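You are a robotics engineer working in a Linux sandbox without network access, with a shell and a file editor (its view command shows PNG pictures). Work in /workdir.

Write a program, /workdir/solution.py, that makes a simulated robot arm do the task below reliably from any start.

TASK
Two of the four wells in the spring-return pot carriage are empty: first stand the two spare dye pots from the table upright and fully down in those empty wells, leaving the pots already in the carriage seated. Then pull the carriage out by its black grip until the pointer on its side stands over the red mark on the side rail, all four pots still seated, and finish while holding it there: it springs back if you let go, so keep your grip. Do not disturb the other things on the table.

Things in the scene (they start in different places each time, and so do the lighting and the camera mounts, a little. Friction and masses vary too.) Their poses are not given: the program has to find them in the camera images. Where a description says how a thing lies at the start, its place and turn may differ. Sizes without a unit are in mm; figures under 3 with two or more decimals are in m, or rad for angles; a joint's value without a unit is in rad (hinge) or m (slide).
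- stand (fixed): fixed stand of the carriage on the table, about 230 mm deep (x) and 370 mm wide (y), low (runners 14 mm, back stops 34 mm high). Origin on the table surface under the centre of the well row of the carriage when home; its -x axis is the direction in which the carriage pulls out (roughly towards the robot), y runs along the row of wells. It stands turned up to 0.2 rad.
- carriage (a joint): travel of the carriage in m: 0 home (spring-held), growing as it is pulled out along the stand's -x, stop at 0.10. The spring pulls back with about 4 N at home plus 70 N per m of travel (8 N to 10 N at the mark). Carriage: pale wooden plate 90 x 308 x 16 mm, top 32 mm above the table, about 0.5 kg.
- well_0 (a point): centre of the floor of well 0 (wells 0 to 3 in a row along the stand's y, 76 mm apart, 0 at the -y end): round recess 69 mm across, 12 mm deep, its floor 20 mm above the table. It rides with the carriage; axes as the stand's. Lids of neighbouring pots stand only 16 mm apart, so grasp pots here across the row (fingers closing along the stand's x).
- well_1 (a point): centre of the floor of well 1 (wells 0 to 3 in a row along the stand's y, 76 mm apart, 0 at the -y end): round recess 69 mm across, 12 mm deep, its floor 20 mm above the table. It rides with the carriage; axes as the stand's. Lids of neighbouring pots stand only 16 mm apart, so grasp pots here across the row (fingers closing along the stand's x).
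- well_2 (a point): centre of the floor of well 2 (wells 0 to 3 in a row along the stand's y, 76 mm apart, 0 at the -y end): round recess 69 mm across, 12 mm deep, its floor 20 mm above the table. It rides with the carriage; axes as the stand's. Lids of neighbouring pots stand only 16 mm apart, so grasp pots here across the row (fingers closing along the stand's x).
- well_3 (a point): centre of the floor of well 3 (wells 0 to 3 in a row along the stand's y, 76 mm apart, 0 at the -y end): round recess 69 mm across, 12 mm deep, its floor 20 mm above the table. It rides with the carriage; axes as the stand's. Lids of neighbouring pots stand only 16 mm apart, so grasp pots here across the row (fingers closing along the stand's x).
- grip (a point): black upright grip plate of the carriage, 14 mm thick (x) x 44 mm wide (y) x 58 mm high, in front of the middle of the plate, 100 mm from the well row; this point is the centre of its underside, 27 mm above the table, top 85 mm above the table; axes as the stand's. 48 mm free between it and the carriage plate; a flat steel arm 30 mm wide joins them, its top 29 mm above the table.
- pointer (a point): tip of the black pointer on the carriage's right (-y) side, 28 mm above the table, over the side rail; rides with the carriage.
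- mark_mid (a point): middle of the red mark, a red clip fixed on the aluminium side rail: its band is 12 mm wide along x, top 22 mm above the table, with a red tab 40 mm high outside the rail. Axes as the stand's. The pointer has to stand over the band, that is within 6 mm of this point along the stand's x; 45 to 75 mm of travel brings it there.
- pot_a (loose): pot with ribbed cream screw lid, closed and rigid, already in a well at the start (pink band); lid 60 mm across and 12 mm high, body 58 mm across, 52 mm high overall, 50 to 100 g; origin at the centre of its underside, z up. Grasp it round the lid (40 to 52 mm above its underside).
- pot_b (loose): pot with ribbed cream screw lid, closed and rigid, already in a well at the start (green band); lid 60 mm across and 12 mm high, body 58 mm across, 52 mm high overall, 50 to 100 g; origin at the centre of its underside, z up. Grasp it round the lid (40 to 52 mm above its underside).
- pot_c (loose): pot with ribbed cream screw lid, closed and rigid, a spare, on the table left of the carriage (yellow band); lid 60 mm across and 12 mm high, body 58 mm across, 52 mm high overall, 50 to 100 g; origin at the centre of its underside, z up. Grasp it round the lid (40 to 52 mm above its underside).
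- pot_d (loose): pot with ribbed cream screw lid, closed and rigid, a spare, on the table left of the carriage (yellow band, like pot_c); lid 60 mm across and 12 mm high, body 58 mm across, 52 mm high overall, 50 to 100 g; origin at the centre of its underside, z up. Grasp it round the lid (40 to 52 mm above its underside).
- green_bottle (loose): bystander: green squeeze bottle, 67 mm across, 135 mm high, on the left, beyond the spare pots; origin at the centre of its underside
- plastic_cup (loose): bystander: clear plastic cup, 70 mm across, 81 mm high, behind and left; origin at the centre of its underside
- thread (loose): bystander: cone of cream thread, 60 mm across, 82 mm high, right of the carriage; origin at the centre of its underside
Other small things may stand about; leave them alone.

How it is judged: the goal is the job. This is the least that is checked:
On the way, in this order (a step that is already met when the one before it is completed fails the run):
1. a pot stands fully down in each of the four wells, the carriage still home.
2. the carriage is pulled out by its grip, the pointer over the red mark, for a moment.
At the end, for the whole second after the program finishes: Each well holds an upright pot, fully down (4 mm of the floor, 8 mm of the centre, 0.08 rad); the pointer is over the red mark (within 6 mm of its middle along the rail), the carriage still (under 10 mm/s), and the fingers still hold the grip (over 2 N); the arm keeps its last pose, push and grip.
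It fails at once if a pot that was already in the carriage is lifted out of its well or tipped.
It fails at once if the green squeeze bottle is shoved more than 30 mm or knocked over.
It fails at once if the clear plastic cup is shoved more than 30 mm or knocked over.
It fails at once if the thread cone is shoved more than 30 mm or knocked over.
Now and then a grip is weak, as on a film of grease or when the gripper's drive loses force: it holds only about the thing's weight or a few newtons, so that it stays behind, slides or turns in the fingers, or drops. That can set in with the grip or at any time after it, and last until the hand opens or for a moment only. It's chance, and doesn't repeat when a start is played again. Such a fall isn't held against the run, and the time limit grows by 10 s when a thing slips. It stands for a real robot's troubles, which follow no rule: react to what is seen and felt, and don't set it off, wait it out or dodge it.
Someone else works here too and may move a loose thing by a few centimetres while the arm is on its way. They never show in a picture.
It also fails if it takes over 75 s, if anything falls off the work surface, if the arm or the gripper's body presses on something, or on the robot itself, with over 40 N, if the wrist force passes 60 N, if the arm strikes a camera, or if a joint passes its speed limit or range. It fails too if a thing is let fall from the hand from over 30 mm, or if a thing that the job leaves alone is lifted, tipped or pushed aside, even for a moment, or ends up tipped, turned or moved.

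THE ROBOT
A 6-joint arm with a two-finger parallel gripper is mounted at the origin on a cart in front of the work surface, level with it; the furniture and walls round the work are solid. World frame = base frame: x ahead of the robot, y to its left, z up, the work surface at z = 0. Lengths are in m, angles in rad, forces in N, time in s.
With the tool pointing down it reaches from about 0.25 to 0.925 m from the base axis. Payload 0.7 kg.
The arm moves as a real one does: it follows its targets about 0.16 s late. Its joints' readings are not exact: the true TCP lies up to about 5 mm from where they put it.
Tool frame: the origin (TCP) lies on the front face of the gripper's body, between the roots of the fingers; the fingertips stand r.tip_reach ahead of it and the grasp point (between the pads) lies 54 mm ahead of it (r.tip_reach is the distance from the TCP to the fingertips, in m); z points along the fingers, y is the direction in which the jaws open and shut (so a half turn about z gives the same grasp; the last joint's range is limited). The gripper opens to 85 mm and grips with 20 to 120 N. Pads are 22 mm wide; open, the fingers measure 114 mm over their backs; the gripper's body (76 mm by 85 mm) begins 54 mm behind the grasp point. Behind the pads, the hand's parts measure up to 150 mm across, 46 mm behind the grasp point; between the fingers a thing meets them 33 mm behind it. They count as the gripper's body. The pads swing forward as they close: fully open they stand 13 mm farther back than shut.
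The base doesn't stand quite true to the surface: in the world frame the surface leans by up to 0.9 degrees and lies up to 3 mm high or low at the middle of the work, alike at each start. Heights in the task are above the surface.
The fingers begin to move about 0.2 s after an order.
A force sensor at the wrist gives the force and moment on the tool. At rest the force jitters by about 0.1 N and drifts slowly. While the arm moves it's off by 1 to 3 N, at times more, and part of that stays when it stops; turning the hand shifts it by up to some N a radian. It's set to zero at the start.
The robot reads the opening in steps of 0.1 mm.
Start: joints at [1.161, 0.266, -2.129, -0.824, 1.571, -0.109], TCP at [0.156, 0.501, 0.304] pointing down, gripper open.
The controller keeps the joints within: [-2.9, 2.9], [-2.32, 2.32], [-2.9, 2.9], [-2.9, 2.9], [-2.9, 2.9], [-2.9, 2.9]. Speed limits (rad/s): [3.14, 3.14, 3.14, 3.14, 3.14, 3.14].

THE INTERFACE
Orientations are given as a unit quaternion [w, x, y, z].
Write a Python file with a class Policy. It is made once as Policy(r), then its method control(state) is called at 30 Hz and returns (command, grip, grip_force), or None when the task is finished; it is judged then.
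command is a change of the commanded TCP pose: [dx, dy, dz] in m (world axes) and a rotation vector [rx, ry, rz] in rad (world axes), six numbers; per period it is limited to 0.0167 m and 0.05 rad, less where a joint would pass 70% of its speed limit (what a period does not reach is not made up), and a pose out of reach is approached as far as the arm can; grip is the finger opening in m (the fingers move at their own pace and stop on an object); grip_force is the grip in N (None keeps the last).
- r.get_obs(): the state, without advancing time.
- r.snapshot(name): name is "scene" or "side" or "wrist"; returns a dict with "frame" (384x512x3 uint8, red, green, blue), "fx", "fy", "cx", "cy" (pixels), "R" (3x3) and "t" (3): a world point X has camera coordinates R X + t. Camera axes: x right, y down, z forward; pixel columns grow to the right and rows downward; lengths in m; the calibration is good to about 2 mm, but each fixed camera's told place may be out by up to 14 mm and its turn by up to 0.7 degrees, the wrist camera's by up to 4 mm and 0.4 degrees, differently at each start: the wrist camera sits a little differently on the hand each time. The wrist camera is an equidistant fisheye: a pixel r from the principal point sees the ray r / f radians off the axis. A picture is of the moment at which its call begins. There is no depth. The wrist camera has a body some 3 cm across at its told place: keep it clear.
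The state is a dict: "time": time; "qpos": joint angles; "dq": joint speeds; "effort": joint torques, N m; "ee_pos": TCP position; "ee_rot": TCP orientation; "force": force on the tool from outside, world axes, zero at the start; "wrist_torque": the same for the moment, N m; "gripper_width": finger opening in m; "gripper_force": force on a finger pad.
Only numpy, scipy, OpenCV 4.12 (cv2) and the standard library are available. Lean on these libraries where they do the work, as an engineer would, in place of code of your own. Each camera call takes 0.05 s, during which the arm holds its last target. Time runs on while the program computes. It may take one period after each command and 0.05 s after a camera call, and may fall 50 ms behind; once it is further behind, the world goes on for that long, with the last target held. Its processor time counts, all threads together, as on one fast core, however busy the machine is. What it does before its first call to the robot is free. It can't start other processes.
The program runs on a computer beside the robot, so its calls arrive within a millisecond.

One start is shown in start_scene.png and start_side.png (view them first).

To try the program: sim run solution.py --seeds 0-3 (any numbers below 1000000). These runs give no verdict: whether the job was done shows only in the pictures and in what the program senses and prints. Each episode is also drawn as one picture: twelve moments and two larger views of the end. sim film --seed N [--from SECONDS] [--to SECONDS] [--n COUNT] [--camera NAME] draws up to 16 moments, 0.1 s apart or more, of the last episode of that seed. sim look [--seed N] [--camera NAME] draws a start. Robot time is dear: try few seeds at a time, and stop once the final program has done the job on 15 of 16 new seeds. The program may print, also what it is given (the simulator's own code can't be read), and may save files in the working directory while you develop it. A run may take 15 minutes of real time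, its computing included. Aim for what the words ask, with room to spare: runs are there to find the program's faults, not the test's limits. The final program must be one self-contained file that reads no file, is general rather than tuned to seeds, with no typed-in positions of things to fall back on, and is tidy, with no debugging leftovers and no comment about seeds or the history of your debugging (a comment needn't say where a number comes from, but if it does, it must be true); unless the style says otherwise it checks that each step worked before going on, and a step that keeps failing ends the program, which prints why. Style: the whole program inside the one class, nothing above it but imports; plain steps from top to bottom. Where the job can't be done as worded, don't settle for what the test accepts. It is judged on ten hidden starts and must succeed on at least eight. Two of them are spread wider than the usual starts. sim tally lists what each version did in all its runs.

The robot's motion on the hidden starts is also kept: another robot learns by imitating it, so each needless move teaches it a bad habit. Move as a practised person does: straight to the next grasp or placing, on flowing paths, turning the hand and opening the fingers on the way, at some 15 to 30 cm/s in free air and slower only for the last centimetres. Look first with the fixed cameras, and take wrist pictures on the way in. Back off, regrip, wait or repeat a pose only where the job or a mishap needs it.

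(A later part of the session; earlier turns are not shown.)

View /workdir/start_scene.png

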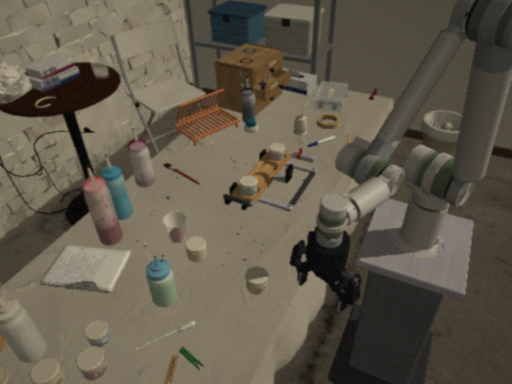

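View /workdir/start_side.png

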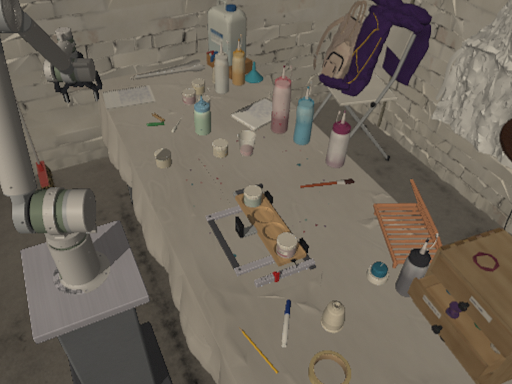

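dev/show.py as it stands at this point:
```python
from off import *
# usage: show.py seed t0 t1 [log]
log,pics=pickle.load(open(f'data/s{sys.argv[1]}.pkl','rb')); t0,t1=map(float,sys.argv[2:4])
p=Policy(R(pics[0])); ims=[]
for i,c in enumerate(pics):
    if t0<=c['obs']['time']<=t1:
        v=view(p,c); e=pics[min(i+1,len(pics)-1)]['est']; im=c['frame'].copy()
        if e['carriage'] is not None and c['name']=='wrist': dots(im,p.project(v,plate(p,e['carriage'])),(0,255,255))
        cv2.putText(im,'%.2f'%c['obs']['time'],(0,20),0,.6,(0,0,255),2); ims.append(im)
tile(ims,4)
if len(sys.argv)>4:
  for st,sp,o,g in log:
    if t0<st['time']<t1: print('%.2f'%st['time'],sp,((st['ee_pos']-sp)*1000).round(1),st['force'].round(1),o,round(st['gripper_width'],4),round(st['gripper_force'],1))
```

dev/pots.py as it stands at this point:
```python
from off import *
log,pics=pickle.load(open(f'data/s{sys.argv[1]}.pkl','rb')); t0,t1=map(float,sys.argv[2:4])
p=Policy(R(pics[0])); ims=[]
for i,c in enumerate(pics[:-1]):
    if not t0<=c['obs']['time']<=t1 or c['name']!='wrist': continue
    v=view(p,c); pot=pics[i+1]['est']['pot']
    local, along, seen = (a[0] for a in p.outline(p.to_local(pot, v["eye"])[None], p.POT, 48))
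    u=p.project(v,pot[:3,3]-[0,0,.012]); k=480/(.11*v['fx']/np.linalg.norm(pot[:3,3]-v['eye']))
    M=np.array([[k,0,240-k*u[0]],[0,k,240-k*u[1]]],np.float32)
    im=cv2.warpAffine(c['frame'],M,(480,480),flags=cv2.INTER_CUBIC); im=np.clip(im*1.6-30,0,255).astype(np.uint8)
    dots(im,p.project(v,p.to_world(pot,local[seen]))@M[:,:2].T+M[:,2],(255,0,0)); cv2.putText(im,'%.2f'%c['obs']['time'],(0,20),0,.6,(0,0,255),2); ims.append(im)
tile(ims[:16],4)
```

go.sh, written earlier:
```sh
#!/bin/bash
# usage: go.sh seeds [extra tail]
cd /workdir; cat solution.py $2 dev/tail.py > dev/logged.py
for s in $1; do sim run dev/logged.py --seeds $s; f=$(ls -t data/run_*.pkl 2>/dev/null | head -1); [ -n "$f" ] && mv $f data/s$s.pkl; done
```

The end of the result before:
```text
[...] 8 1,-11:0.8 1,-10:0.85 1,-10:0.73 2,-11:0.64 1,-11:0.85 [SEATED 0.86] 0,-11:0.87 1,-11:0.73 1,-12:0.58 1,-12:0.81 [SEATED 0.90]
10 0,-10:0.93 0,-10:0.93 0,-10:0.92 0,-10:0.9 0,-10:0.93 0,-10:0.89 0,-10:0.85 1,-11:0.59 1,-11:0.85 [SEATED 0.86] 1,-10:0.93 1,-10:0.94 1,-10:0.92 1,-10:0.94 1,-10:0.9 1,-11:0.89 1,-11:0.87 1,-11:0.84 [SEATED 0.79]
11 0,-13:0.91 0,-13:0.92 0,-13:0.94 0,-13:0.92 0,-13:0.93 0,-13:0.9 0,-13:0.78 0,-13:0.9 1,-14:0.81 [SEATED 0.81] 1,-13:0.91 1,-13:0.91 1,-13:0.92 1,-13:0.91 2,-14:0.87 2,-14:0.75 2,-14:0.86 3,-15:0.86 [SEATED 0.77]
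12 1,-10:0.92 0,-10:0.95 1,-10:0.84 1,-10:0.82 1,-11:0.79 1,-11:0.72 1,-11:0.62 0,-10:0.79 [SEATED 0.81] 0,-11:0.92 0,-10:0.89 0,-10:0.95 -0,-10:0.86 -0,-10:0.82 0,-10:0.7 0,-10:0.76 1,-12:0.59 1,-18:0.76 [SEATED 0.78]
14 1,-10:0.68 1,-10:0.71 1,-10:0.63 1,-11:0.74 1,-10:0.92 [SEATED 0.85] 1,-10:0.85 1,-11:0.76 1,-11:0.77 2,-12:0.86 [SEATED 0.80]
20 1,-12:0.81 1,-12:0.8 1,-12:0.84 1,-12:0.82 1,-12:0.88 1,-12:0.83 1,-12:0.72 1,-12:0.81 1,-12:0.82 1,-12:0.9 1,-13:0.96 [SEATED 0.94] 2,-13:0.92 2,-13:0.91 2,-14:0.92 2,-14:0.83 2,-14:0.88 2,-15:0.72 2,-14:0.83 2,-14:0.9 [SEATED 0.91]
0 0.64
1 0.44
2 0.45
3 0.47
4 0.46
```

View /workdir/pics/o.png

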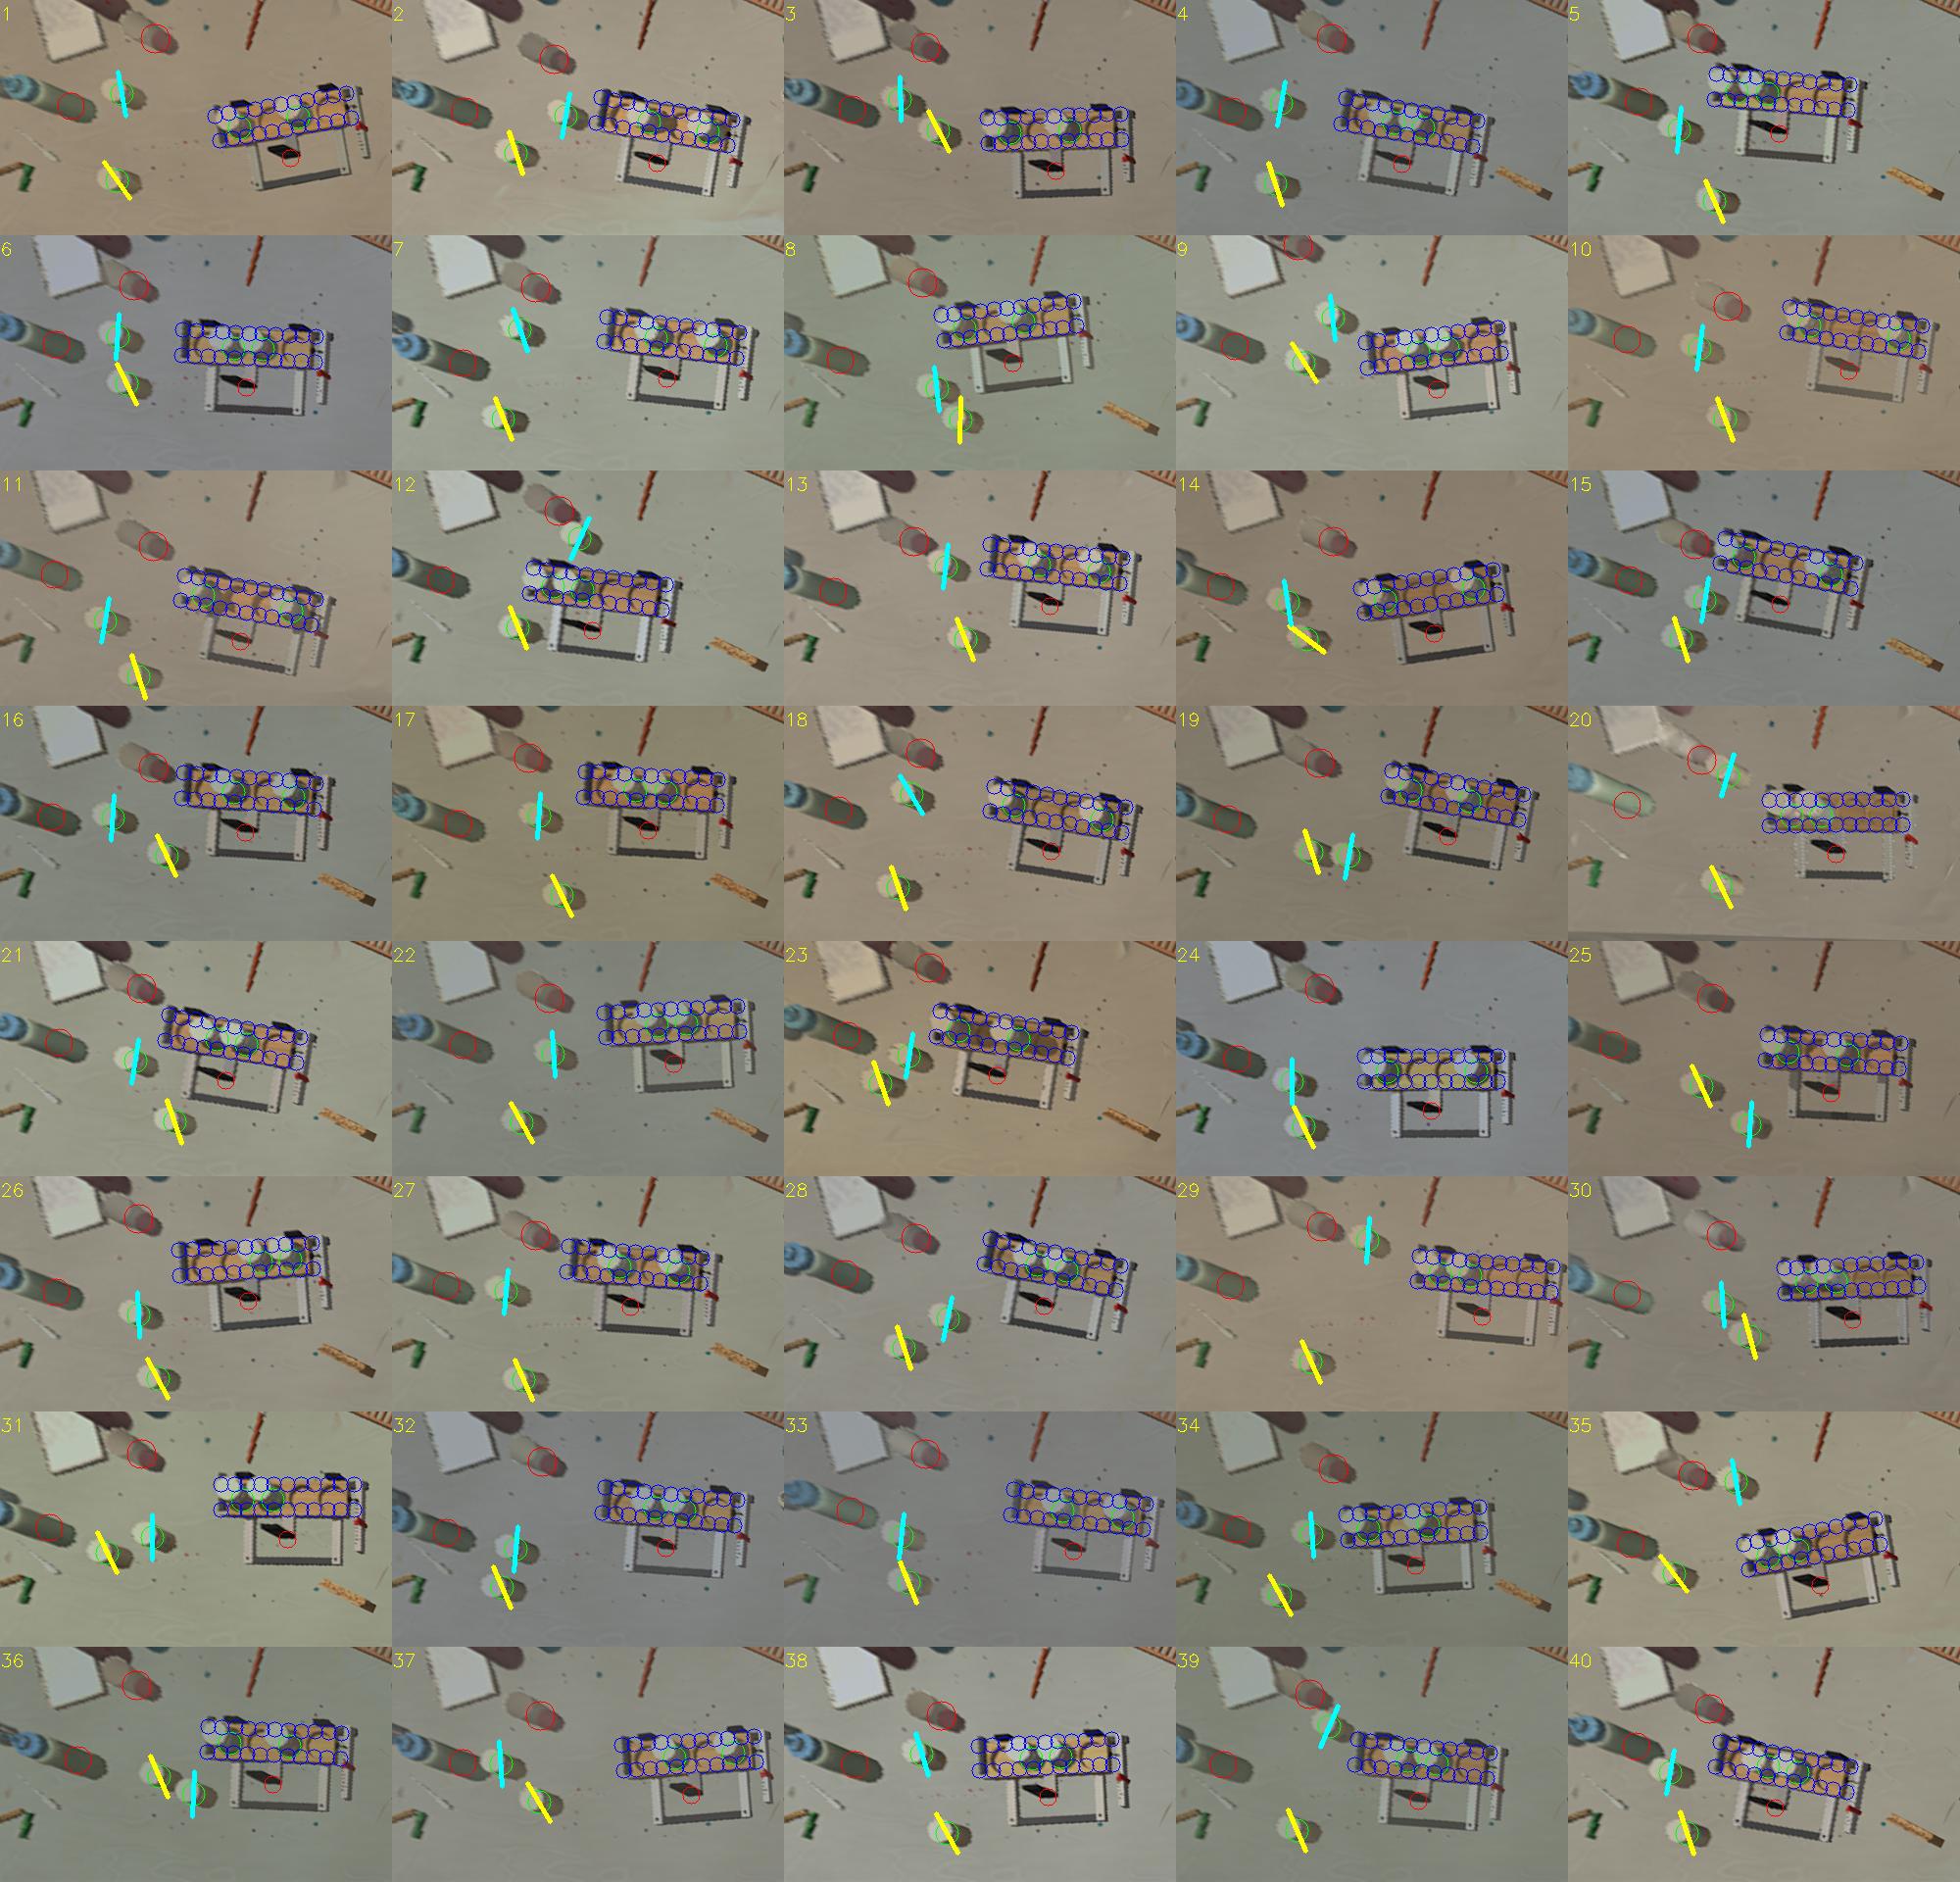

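```bash
cd /workdir; rm -f data/out2.txt; for x in "3 [0.2]" "6 [0.12]" "7 [0.22]"; do set -- $x; sed "s/DROPS/$2/" dev/drop.py > dev/d1.py; dev/go.sh "$1" dev/d1.py >> data/out2.txt; done;  grep -v -E "^    (carry|mark|nb) " data/out2.txt
```

```text
seed 3: ran (38.02 s, 9.57 s of it while the program computed)
  peaks (forces smoothed over 0.04 s; joint_speed as a share of its limit): {'wrist_N': 14.93, 'joint_speed': 0.43}; upsets: ['pot_c was moved 25 mm at 2.1 s']
  printed:
    pot 2.35 [0.508  0.2765 0.0456] 0.75
    pot 2.67 [0.5077 0.2753 0.0378] 0.49
    pot 2.98 [0.5057 0.2794 0.04  ] 0.82
    pot 3.3 [0.5086 0.2771 0.0516] 0.97
    replan 0.012111242864798248
    pot 3.62 [0.5087 0.2772 0.051 ] 0.97
    pot 3.93 [0.5088 0.2774 0.0505] 0.91
    DROP 5.8 [-0.0104  0.1917  0.1314]
    lost 6.07
    again 7.21 0.62602920850118 (array([0.5259, 0.0112, 0.0737]), array([-0.,  0.,  1.]))
    pot 7.53 [0.5276 0.0011 0.0737] 0.53
    pot 7.84 [0.5334 0.0033 0.0728] 0.49
    lost 7.84
    again 8.79 0.62 False
    again 11.39 0.7480167388916016 (array([0.5255, 0.1296, 0.0536]), array([-0.021 ,  0.8793,  0.4757]))
    pot 13.97 [0.5315 0.1343 0.0602] 0.29
    pot 14.29 [0.5531 0.1333 0.0634] 0.09
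    pot 14.61 [0.5432 0.1201 0.0616] 0.33
    pot 14.93 [0.5375 0.1228 0.0598] 0.25
    pot 15.24 [0.5349 0.123  0.0594] 0.3
    pot 15.56 [0.5883 0.0677 0.0552] 0.3
    again 17.39 0.62 False
    again 19.66 0.6424635665481155 (array([0.5173, 0.0877, 0.1314]), array([0., 0., 1.]))
    pot 21.54 [0.5404 0.0853 0.1325] 0.54
    pot 21.86 [0.5618 0.0746 0.1451] 0.51
    pot 22.18 [0.5651 0.0653 0.1444] 0.41
    lost 22.18
    again 23.08 0.70691650781876 (array([0.5398, 0.0115, 0.0775]), array([-0.,  0.,  1.]))
    pot 23.4 [0.5392 0.005  0.0871] 0.43
    pot 23.72 [ 0.529  -0.003   0.0843] 0.51
    replan 0.01923464934140361
    pot 24.03 [0.5405 0.0135 0.0821] 0.4
    lost 24.03
    again 25.0 0.62 False
    again 27.43 0.8357508891337627 (array([ 0.5287, -0.1325,  0.0768]), array([-0.0989,  0.2576,  0.9612]))
    pot 27.75 [ 0.5311 -0.1332  0.0775] 0.67
    pot 28.07 [ 0.5296 -0.1407  0.0711] 0.82
    pot 28.38 [ 0.5301 -0.1496  0.0633] 0.83
    pot 28.7 [ 0.5403 -0.1496  0.0802] 0.54
    pot 29.02 [ 0.5375 -0.1625  0.0845] 0.53
    replan 0.013899466254006874
    pot 29.33 [ 0.5421 -0.1673  0.0915] 0.37
    lost 29.33
    again 30.43 0.6460415092674462 (array([ 0.5325, -0.17  ,  0.0751]), array([-0.0864, -0.459 ,  0.8842]))
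    pot 31.28 [ 0.5333 -0.1719  0.087 ] 0.52
    pot 31.6 [ 0.5617 -0.1819  0.0807] 0.38
    lost 31.6
    again 32.57 0.6755591067752322 (array([ 0.5676, -0.1652,  0.1175]), array([-0.,  0.,  1.]))
    pot 32.88 [ 0.5673 -0.1629  0.1231] 0.52
    pot 33.2 [ 0.5499 -0.108   0.1293] 0.42
    pot 33.52 [ 0.5485 -0.1147  0.1322] 0.42
    lost 33.52
    again 34.48 0.62 False
    again 36.62 0.7676005347999366 (array([ 0.5352, -0.155 ,  0.0686]), array([ 0., -0.,  1.]))
    Stopped: could not seat a pot in well 0
seed 3 drawn, picture: /workdir/pics/film_17_3.png
1 run
seed 6: stopped at 75.00 s: out of time (75.0 s, 1.58 s of it while the program computed)
  peaks (forces smoothed over 0.04 s; joint_speed as a share of its limit): {'wrist_N': 9.19, 'joint_speed': 0.44}
  printed:
    pot 2.29 [0.4777 0.3207 0.0495] 0.91
    pot 2.61 [0.4772 0.3221 0.0528] 0.88
    pot 2.92 [0.4773 0.3218 0.0526] 0.97
    pot 3.24 [0.4771 0.3221 0.0522] 0.82
    pot 3.56 [0.4772 0.322  0.052 ] 0.81
    DROP 5.7917 [-0.0738  0.1183  0.1445]
    lost 6.04
    again 7.13 0.7891529846191406 (array([0.475 , 0.0106, 0.0527]), array([-0.9949, -0.0006,  0.1007]))
    pot 7.78 [0.4793 0.0075 0.0527] 0.73
    pot 8.1 [0.4274 0.0231 0.0426] 0.67
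    pot 8.42 [0.4303 0.0327 0.0373] 0.59
    pot 12.67 [ 0.4307 -0.0003  0.0386] 0.52
    pot 16.98 [0.4323 0.0479 0.0312] 0.51
    pot 21.33 [ 0.4139 -0.0041  0.0394] 0.55
    pot 25.68 [0.4146 0.0391 0.0484] 0.66
    pot 30.03 [0.4124 0.0053 0.0533] 0.55
    pot 34.35 [0.4295 0.0364 0.0454] 0.64
    pot 38.67 [ 0.4142 -0.0002  0.05  ] 0.6
    pot 42.98 [0.4157 0.0244 0.0637] 0.54
    pot 43.3 [0.4653 0.0137 0.0672] 0.47
    pot 43.62 [0.4664 0.0167 0.0652] 0.55
    pot 47.83 [0.4263 0.0046 0.072 ] 0.7
    pot 52.08 [0.4215 0.0151 0.0765] 0.77
    pot 52.4 [0.4622 0.0054 0.087 ] 0.53
    pot 56.62 [0.4472 0.0225 0.1029] 0.3
    lost 56.62
    again 57.67 0.6449386596679687 (array([0.5349, 0.0031, 0.0534]), array([0.9996, 0.012 , 0.0265]))
    pot 58.73 [0.5356 0.0076 0.0629] 0.6
    pot 59.04 [0.5337 0.005  0.0588] 0.65
    pot 59.36 [0.5336 0.0049 0.0593] 0.77
    pot 59.67 [0.5351 0.0047 0.0619] 0.74
    pot 59.99 [0.5325 0.0042 0.0589] 0.69
    again 67.2 0.7268455133682642 (array([0.4554, 0.3313, 0.046 ]), array([ 0., -0.,  1.]))
    pot 69.08 [0.4537 0.3314 0.0454] 0.68
    pot 69.4 [0.4528 0.3322 0.0441] 0.6
    pot 69.72 [0.4528 0.3332 0.0439] 0.68
    pot 70.03 [0.4535 0.3327 0.0461] 0.6
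    pot 70.35 [0.4535 0.3341 0.0451] 0.81
seed 6 drawn, picture: /workdir/pics/film_18_6.png
1 run
seed 7: ran (36.83 s, 1.16 s of it while the program computed)
  peaks (forces smoothed over 0.04 s; joint_speed as a share of its limit): {'wrist_N': 10.7, 'joint_speed': 0.61}
  printed:
    pot 2.37 [0.3895 0.3649 0.0484] 0.85
    pot 2.68 [0.3899 0.3653 0.0498] 0.89
    pot 3.0 [0.3903 0.3652 0.0494] 0.87
    pot 3.32 [0.3907 0.365  0.0494] 0.86
    pot 3.63 [0.3912 0.3645 0.05  ] 0.94
    DROP 5.9333 [-0.1417  0.2192  0.144 ]
    lost 6.2
    again 7.36 0.7238072204589844 (array([0.5427, 0.1022, 0.0199]), array([ 0.3651, -0.9303, -0.0341]))
    pot 7.67 [0.5424 0.1021 0.0198] 0.72
    pot 7.99 [0.5421 0.1027 0.0226] 0.74
    pot 8.31 [0.5425 0.1022 0.0251] 0.87
    again 16.39 0.7368289184570312 (array([0.3794, 0.3752, 0.0423]), array([-0.,  0.,  1.]))
    pot 18.27 [0.3795 0.3768 0.0412] 0.53
    pot 18.59 [0.3821 0.3763 0.0428] 0.56
    pot 18.91 [0.3821 0.3757 0.0431] 0.56
    pot 19.23 [0.3824 0.3752 0.0435] 0.54
    pot 19.54 [0.3827 0.3753 0.0436] 0.67
    down [-0.6306 -1.2717 -1.8675]
    seated [-0.7009 -1.068  -2.3759] 0.8274024572127905
    pot 26.89 [0.6113 0.3046 0.0583] 0.17
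    pot 27.21 [0.6182 0.3278 0.0469] 0.69
    pot 27.52 [0.6186 0.3256 0.0492] 0.86
    pot 27.84 [0.6194 0.325  0.0501] 0.86
    pot 28.16 [0.6198 0.3251 0.0494] 0.92
    down [ 0.1474 -0.2735  1.7715]
    seated [0.8759 0.0707 1.248 ] 0.7301922333546174
    to go -0.0008750000000000704 [ 9.8969  1.5279 -1.0918] 48.842904567718506
seed 7 drawn, picture: /workdir/pics/film_19_7.png
1 run
```

```bash
cd /workdir; for s in 3 6 7; do cp data/s$s.pkl data/sdrop$s.pkl 2>/dev/null; done; ls data; python3 dev/show.py drop7 6 20; cp pics/o.png pics/o1.png; python3 dev/show.py drop3 6 18
```

View /workdir/pics/o1.png

View /workdir/pics/o.png

View /workdir/pics/film_18_6.png

```text
fly.pkl
look
looks.pkl
out1.txt
out2.txt
s0.pkl
s1.pkl
s10.pkl
s11.pkl
s12.pkl
s14.pkl
s2.pkl
s20.pkl
s3.pkl
s5.pkl
s7.pkl
s8.pkl
sdrop3.pkl
sdrop7.pkl
sdrop8.pkl
start_219952180.pkl
```

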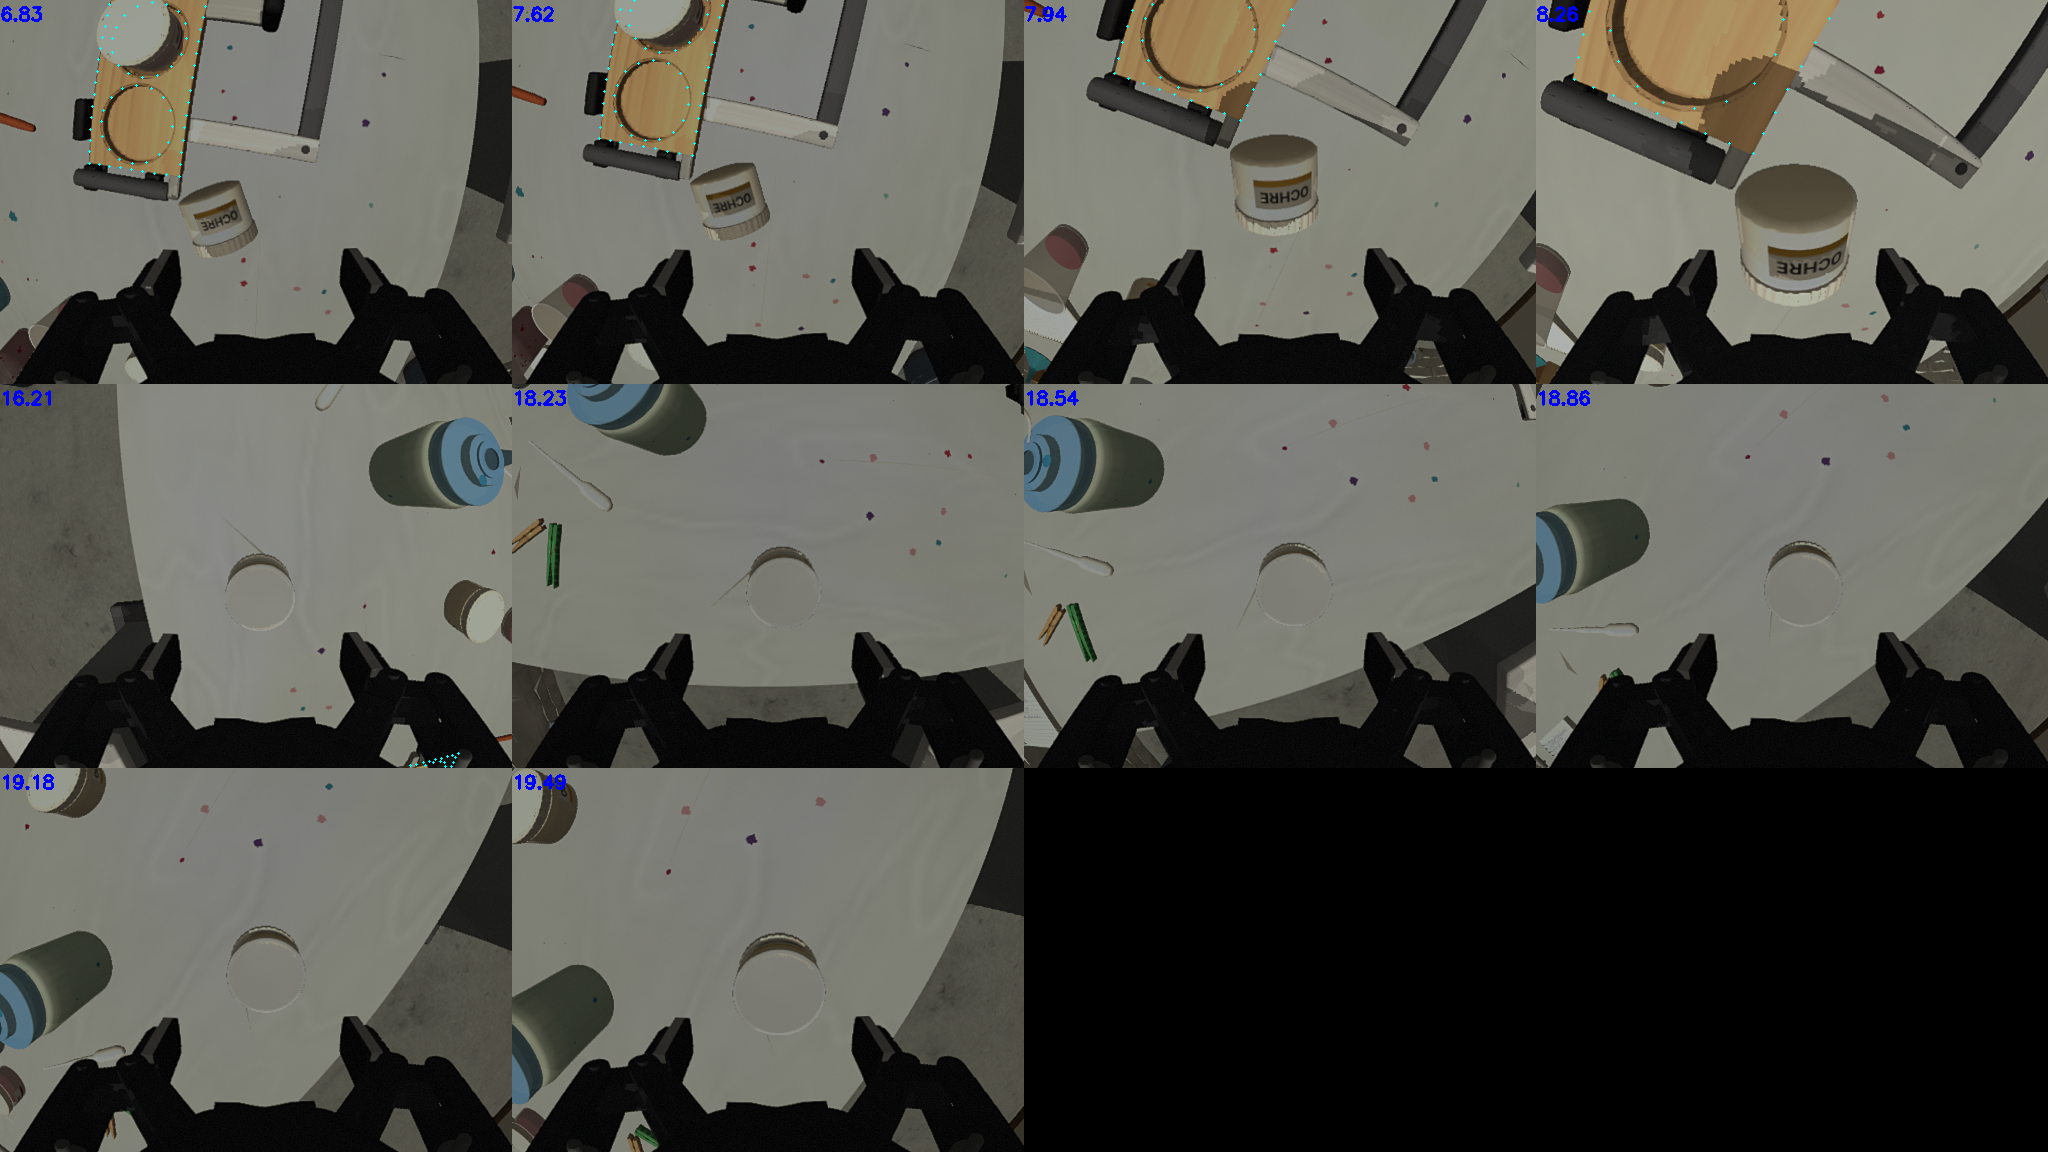

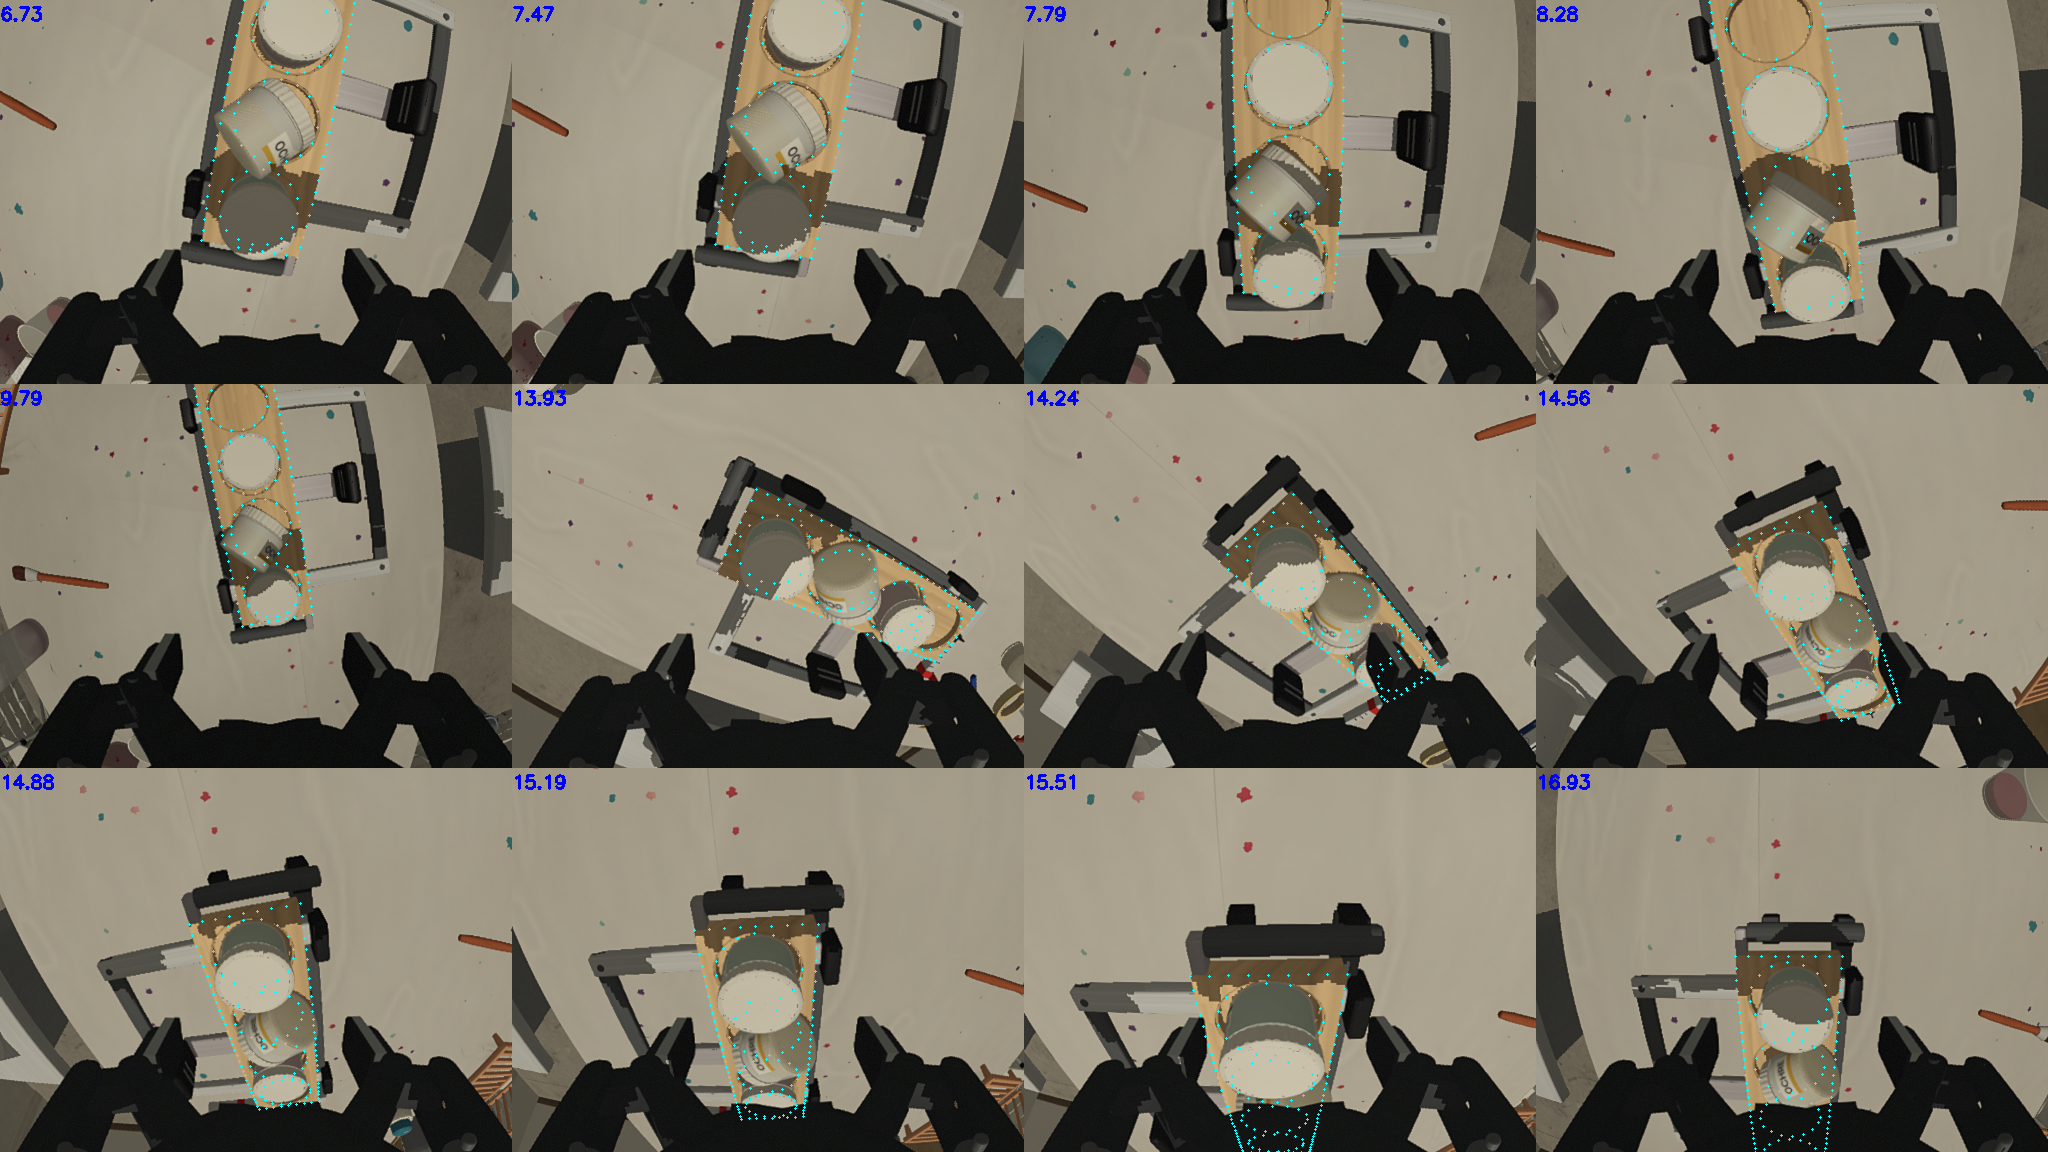

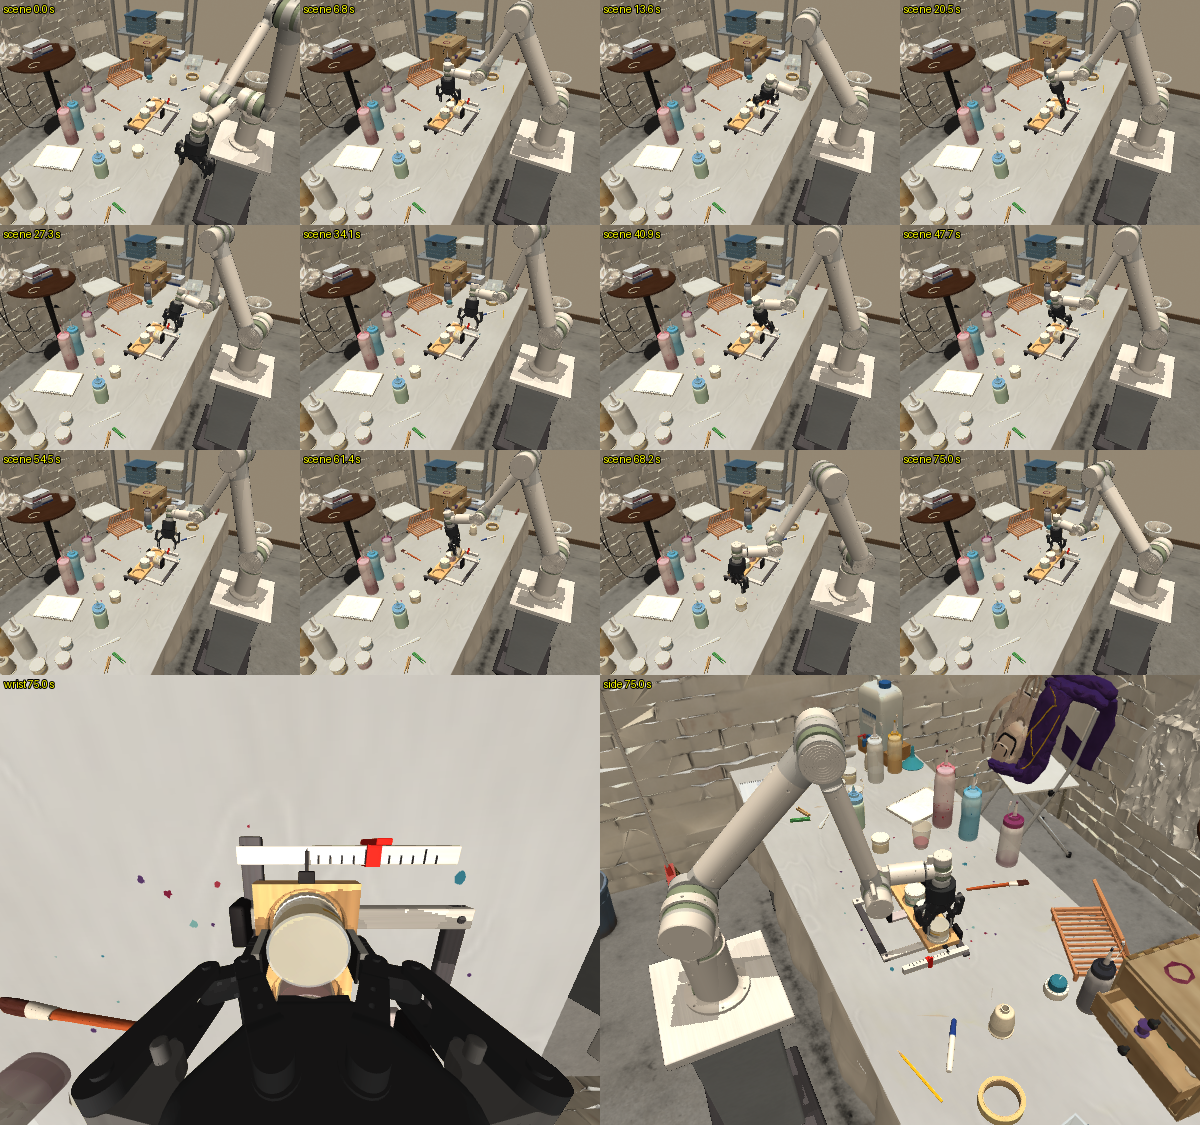

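```bash
cd /workdir; python3 - <<'E'
import pickle,glob,numpy as np
for f in sorted(glob.glob('data/s[0-9d]*.pkl')):
    log,pics=pickle.load(open(f,'rb'))
    out=[];prev=False
    for i,(st,sp,o,g) in enumerate(log):
        on=o==0 and st['gripper_force']>3 and st['gripper_width']>.04
        if on and not prev: out.append('%.1fs:%s'%(st['time'],[round(l[0]['gripper_width']*1e3,1) for l in log[i:i+4]]))
        prev=on
    print(f,*out)
E
python3 dev/pots.py drop3 2 4
```

View /workdir/pics/o.png

```text
data/s0.pkl 4.3s:[59.2, 59.2, 59.2, 59.2] 11.2s:[59.2, 59.2, 59.2, 59.2]
data/s1.pkl 3.8s:[59.3, 59.3, 59.3, 59.3] 12.0s:[59.3, 59.3, 59.3, 59.3]
data/s10.pkl 4.1s:[59.2, 59.2, 59.2, 59.2] 11.3s:[59.2, 59.2, 59.2, 59.2]
data/s11.pkl 4.2s:[59.5, 59.5, 59.5, 59.5] 11.0s:[59.5, 59.5, 59.5, 59.5]
data/s12.pkl 4.2s:[60.1, 59.1, 59.1, 59.1] 10.0s:[60.1, 59.1, 59.1, 59.1] 14.7s:[59.1, 59.1, 59.1, 59.1]
data/s14.pkl 3.5s:[59.3, 59.3, 59.3, 59.3] 10.1s:[59.3, 59.3, 59.3, 59.3]
data/s2.pkl 4.2s:[60.1, 59.5, 59.5, 59.5] 10.6s:[60.1, 59.5, 59.3, 59.3]
data/s20.pkl 4.0s:[60.1, 59.3, 59.3, 59.3] 11.4s:[60.1, 59.5, 59.3, 59.3]
data/s3.pkl 4.4s:[59.3, 59.3, 59.3, 59.3]
data/s5.pkl 4.0s:[60.1, 59.5, 59.5, 59.5] 10.9s:[60.1, 59.3, 59.3, 59.3]
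data/s7.pkl 4.2s:[60.1, 59.3, 59.3, 59.3] 8.7s:[58.2, 58.2, 58.2, 58.2] 20.1s:[57.3, 57.3, 57.3, 57.3] 28.5s:[60.1, 59.3, 59.3, 59.3]
data/s8.pkl 4.8s:[60.1, 59.3, 59.3, 59.3] 7.5s:[60.1, 59.3, 59.3, 59.3] 14.3s:[60.1, 59.3, 59.3, 59.3]
data/sdrop3.pkl 4.4s:[59.3, 59.3, 59.3, 59.3]
data/sdrop7.pkl 4.2s:[60.1, 59.3, 59.3, 59.3] 8.7s:[58.2, 58.2, 58.2, 58.2] 20.1s:[57.3, 57.3, 57.3, 57.3] 28.5s:[60.1, 59.3, 59.3, 59.3]
data/sdrop8.pkl 4.6s:[59.3, 59.5, 59.5, 59.5]
```

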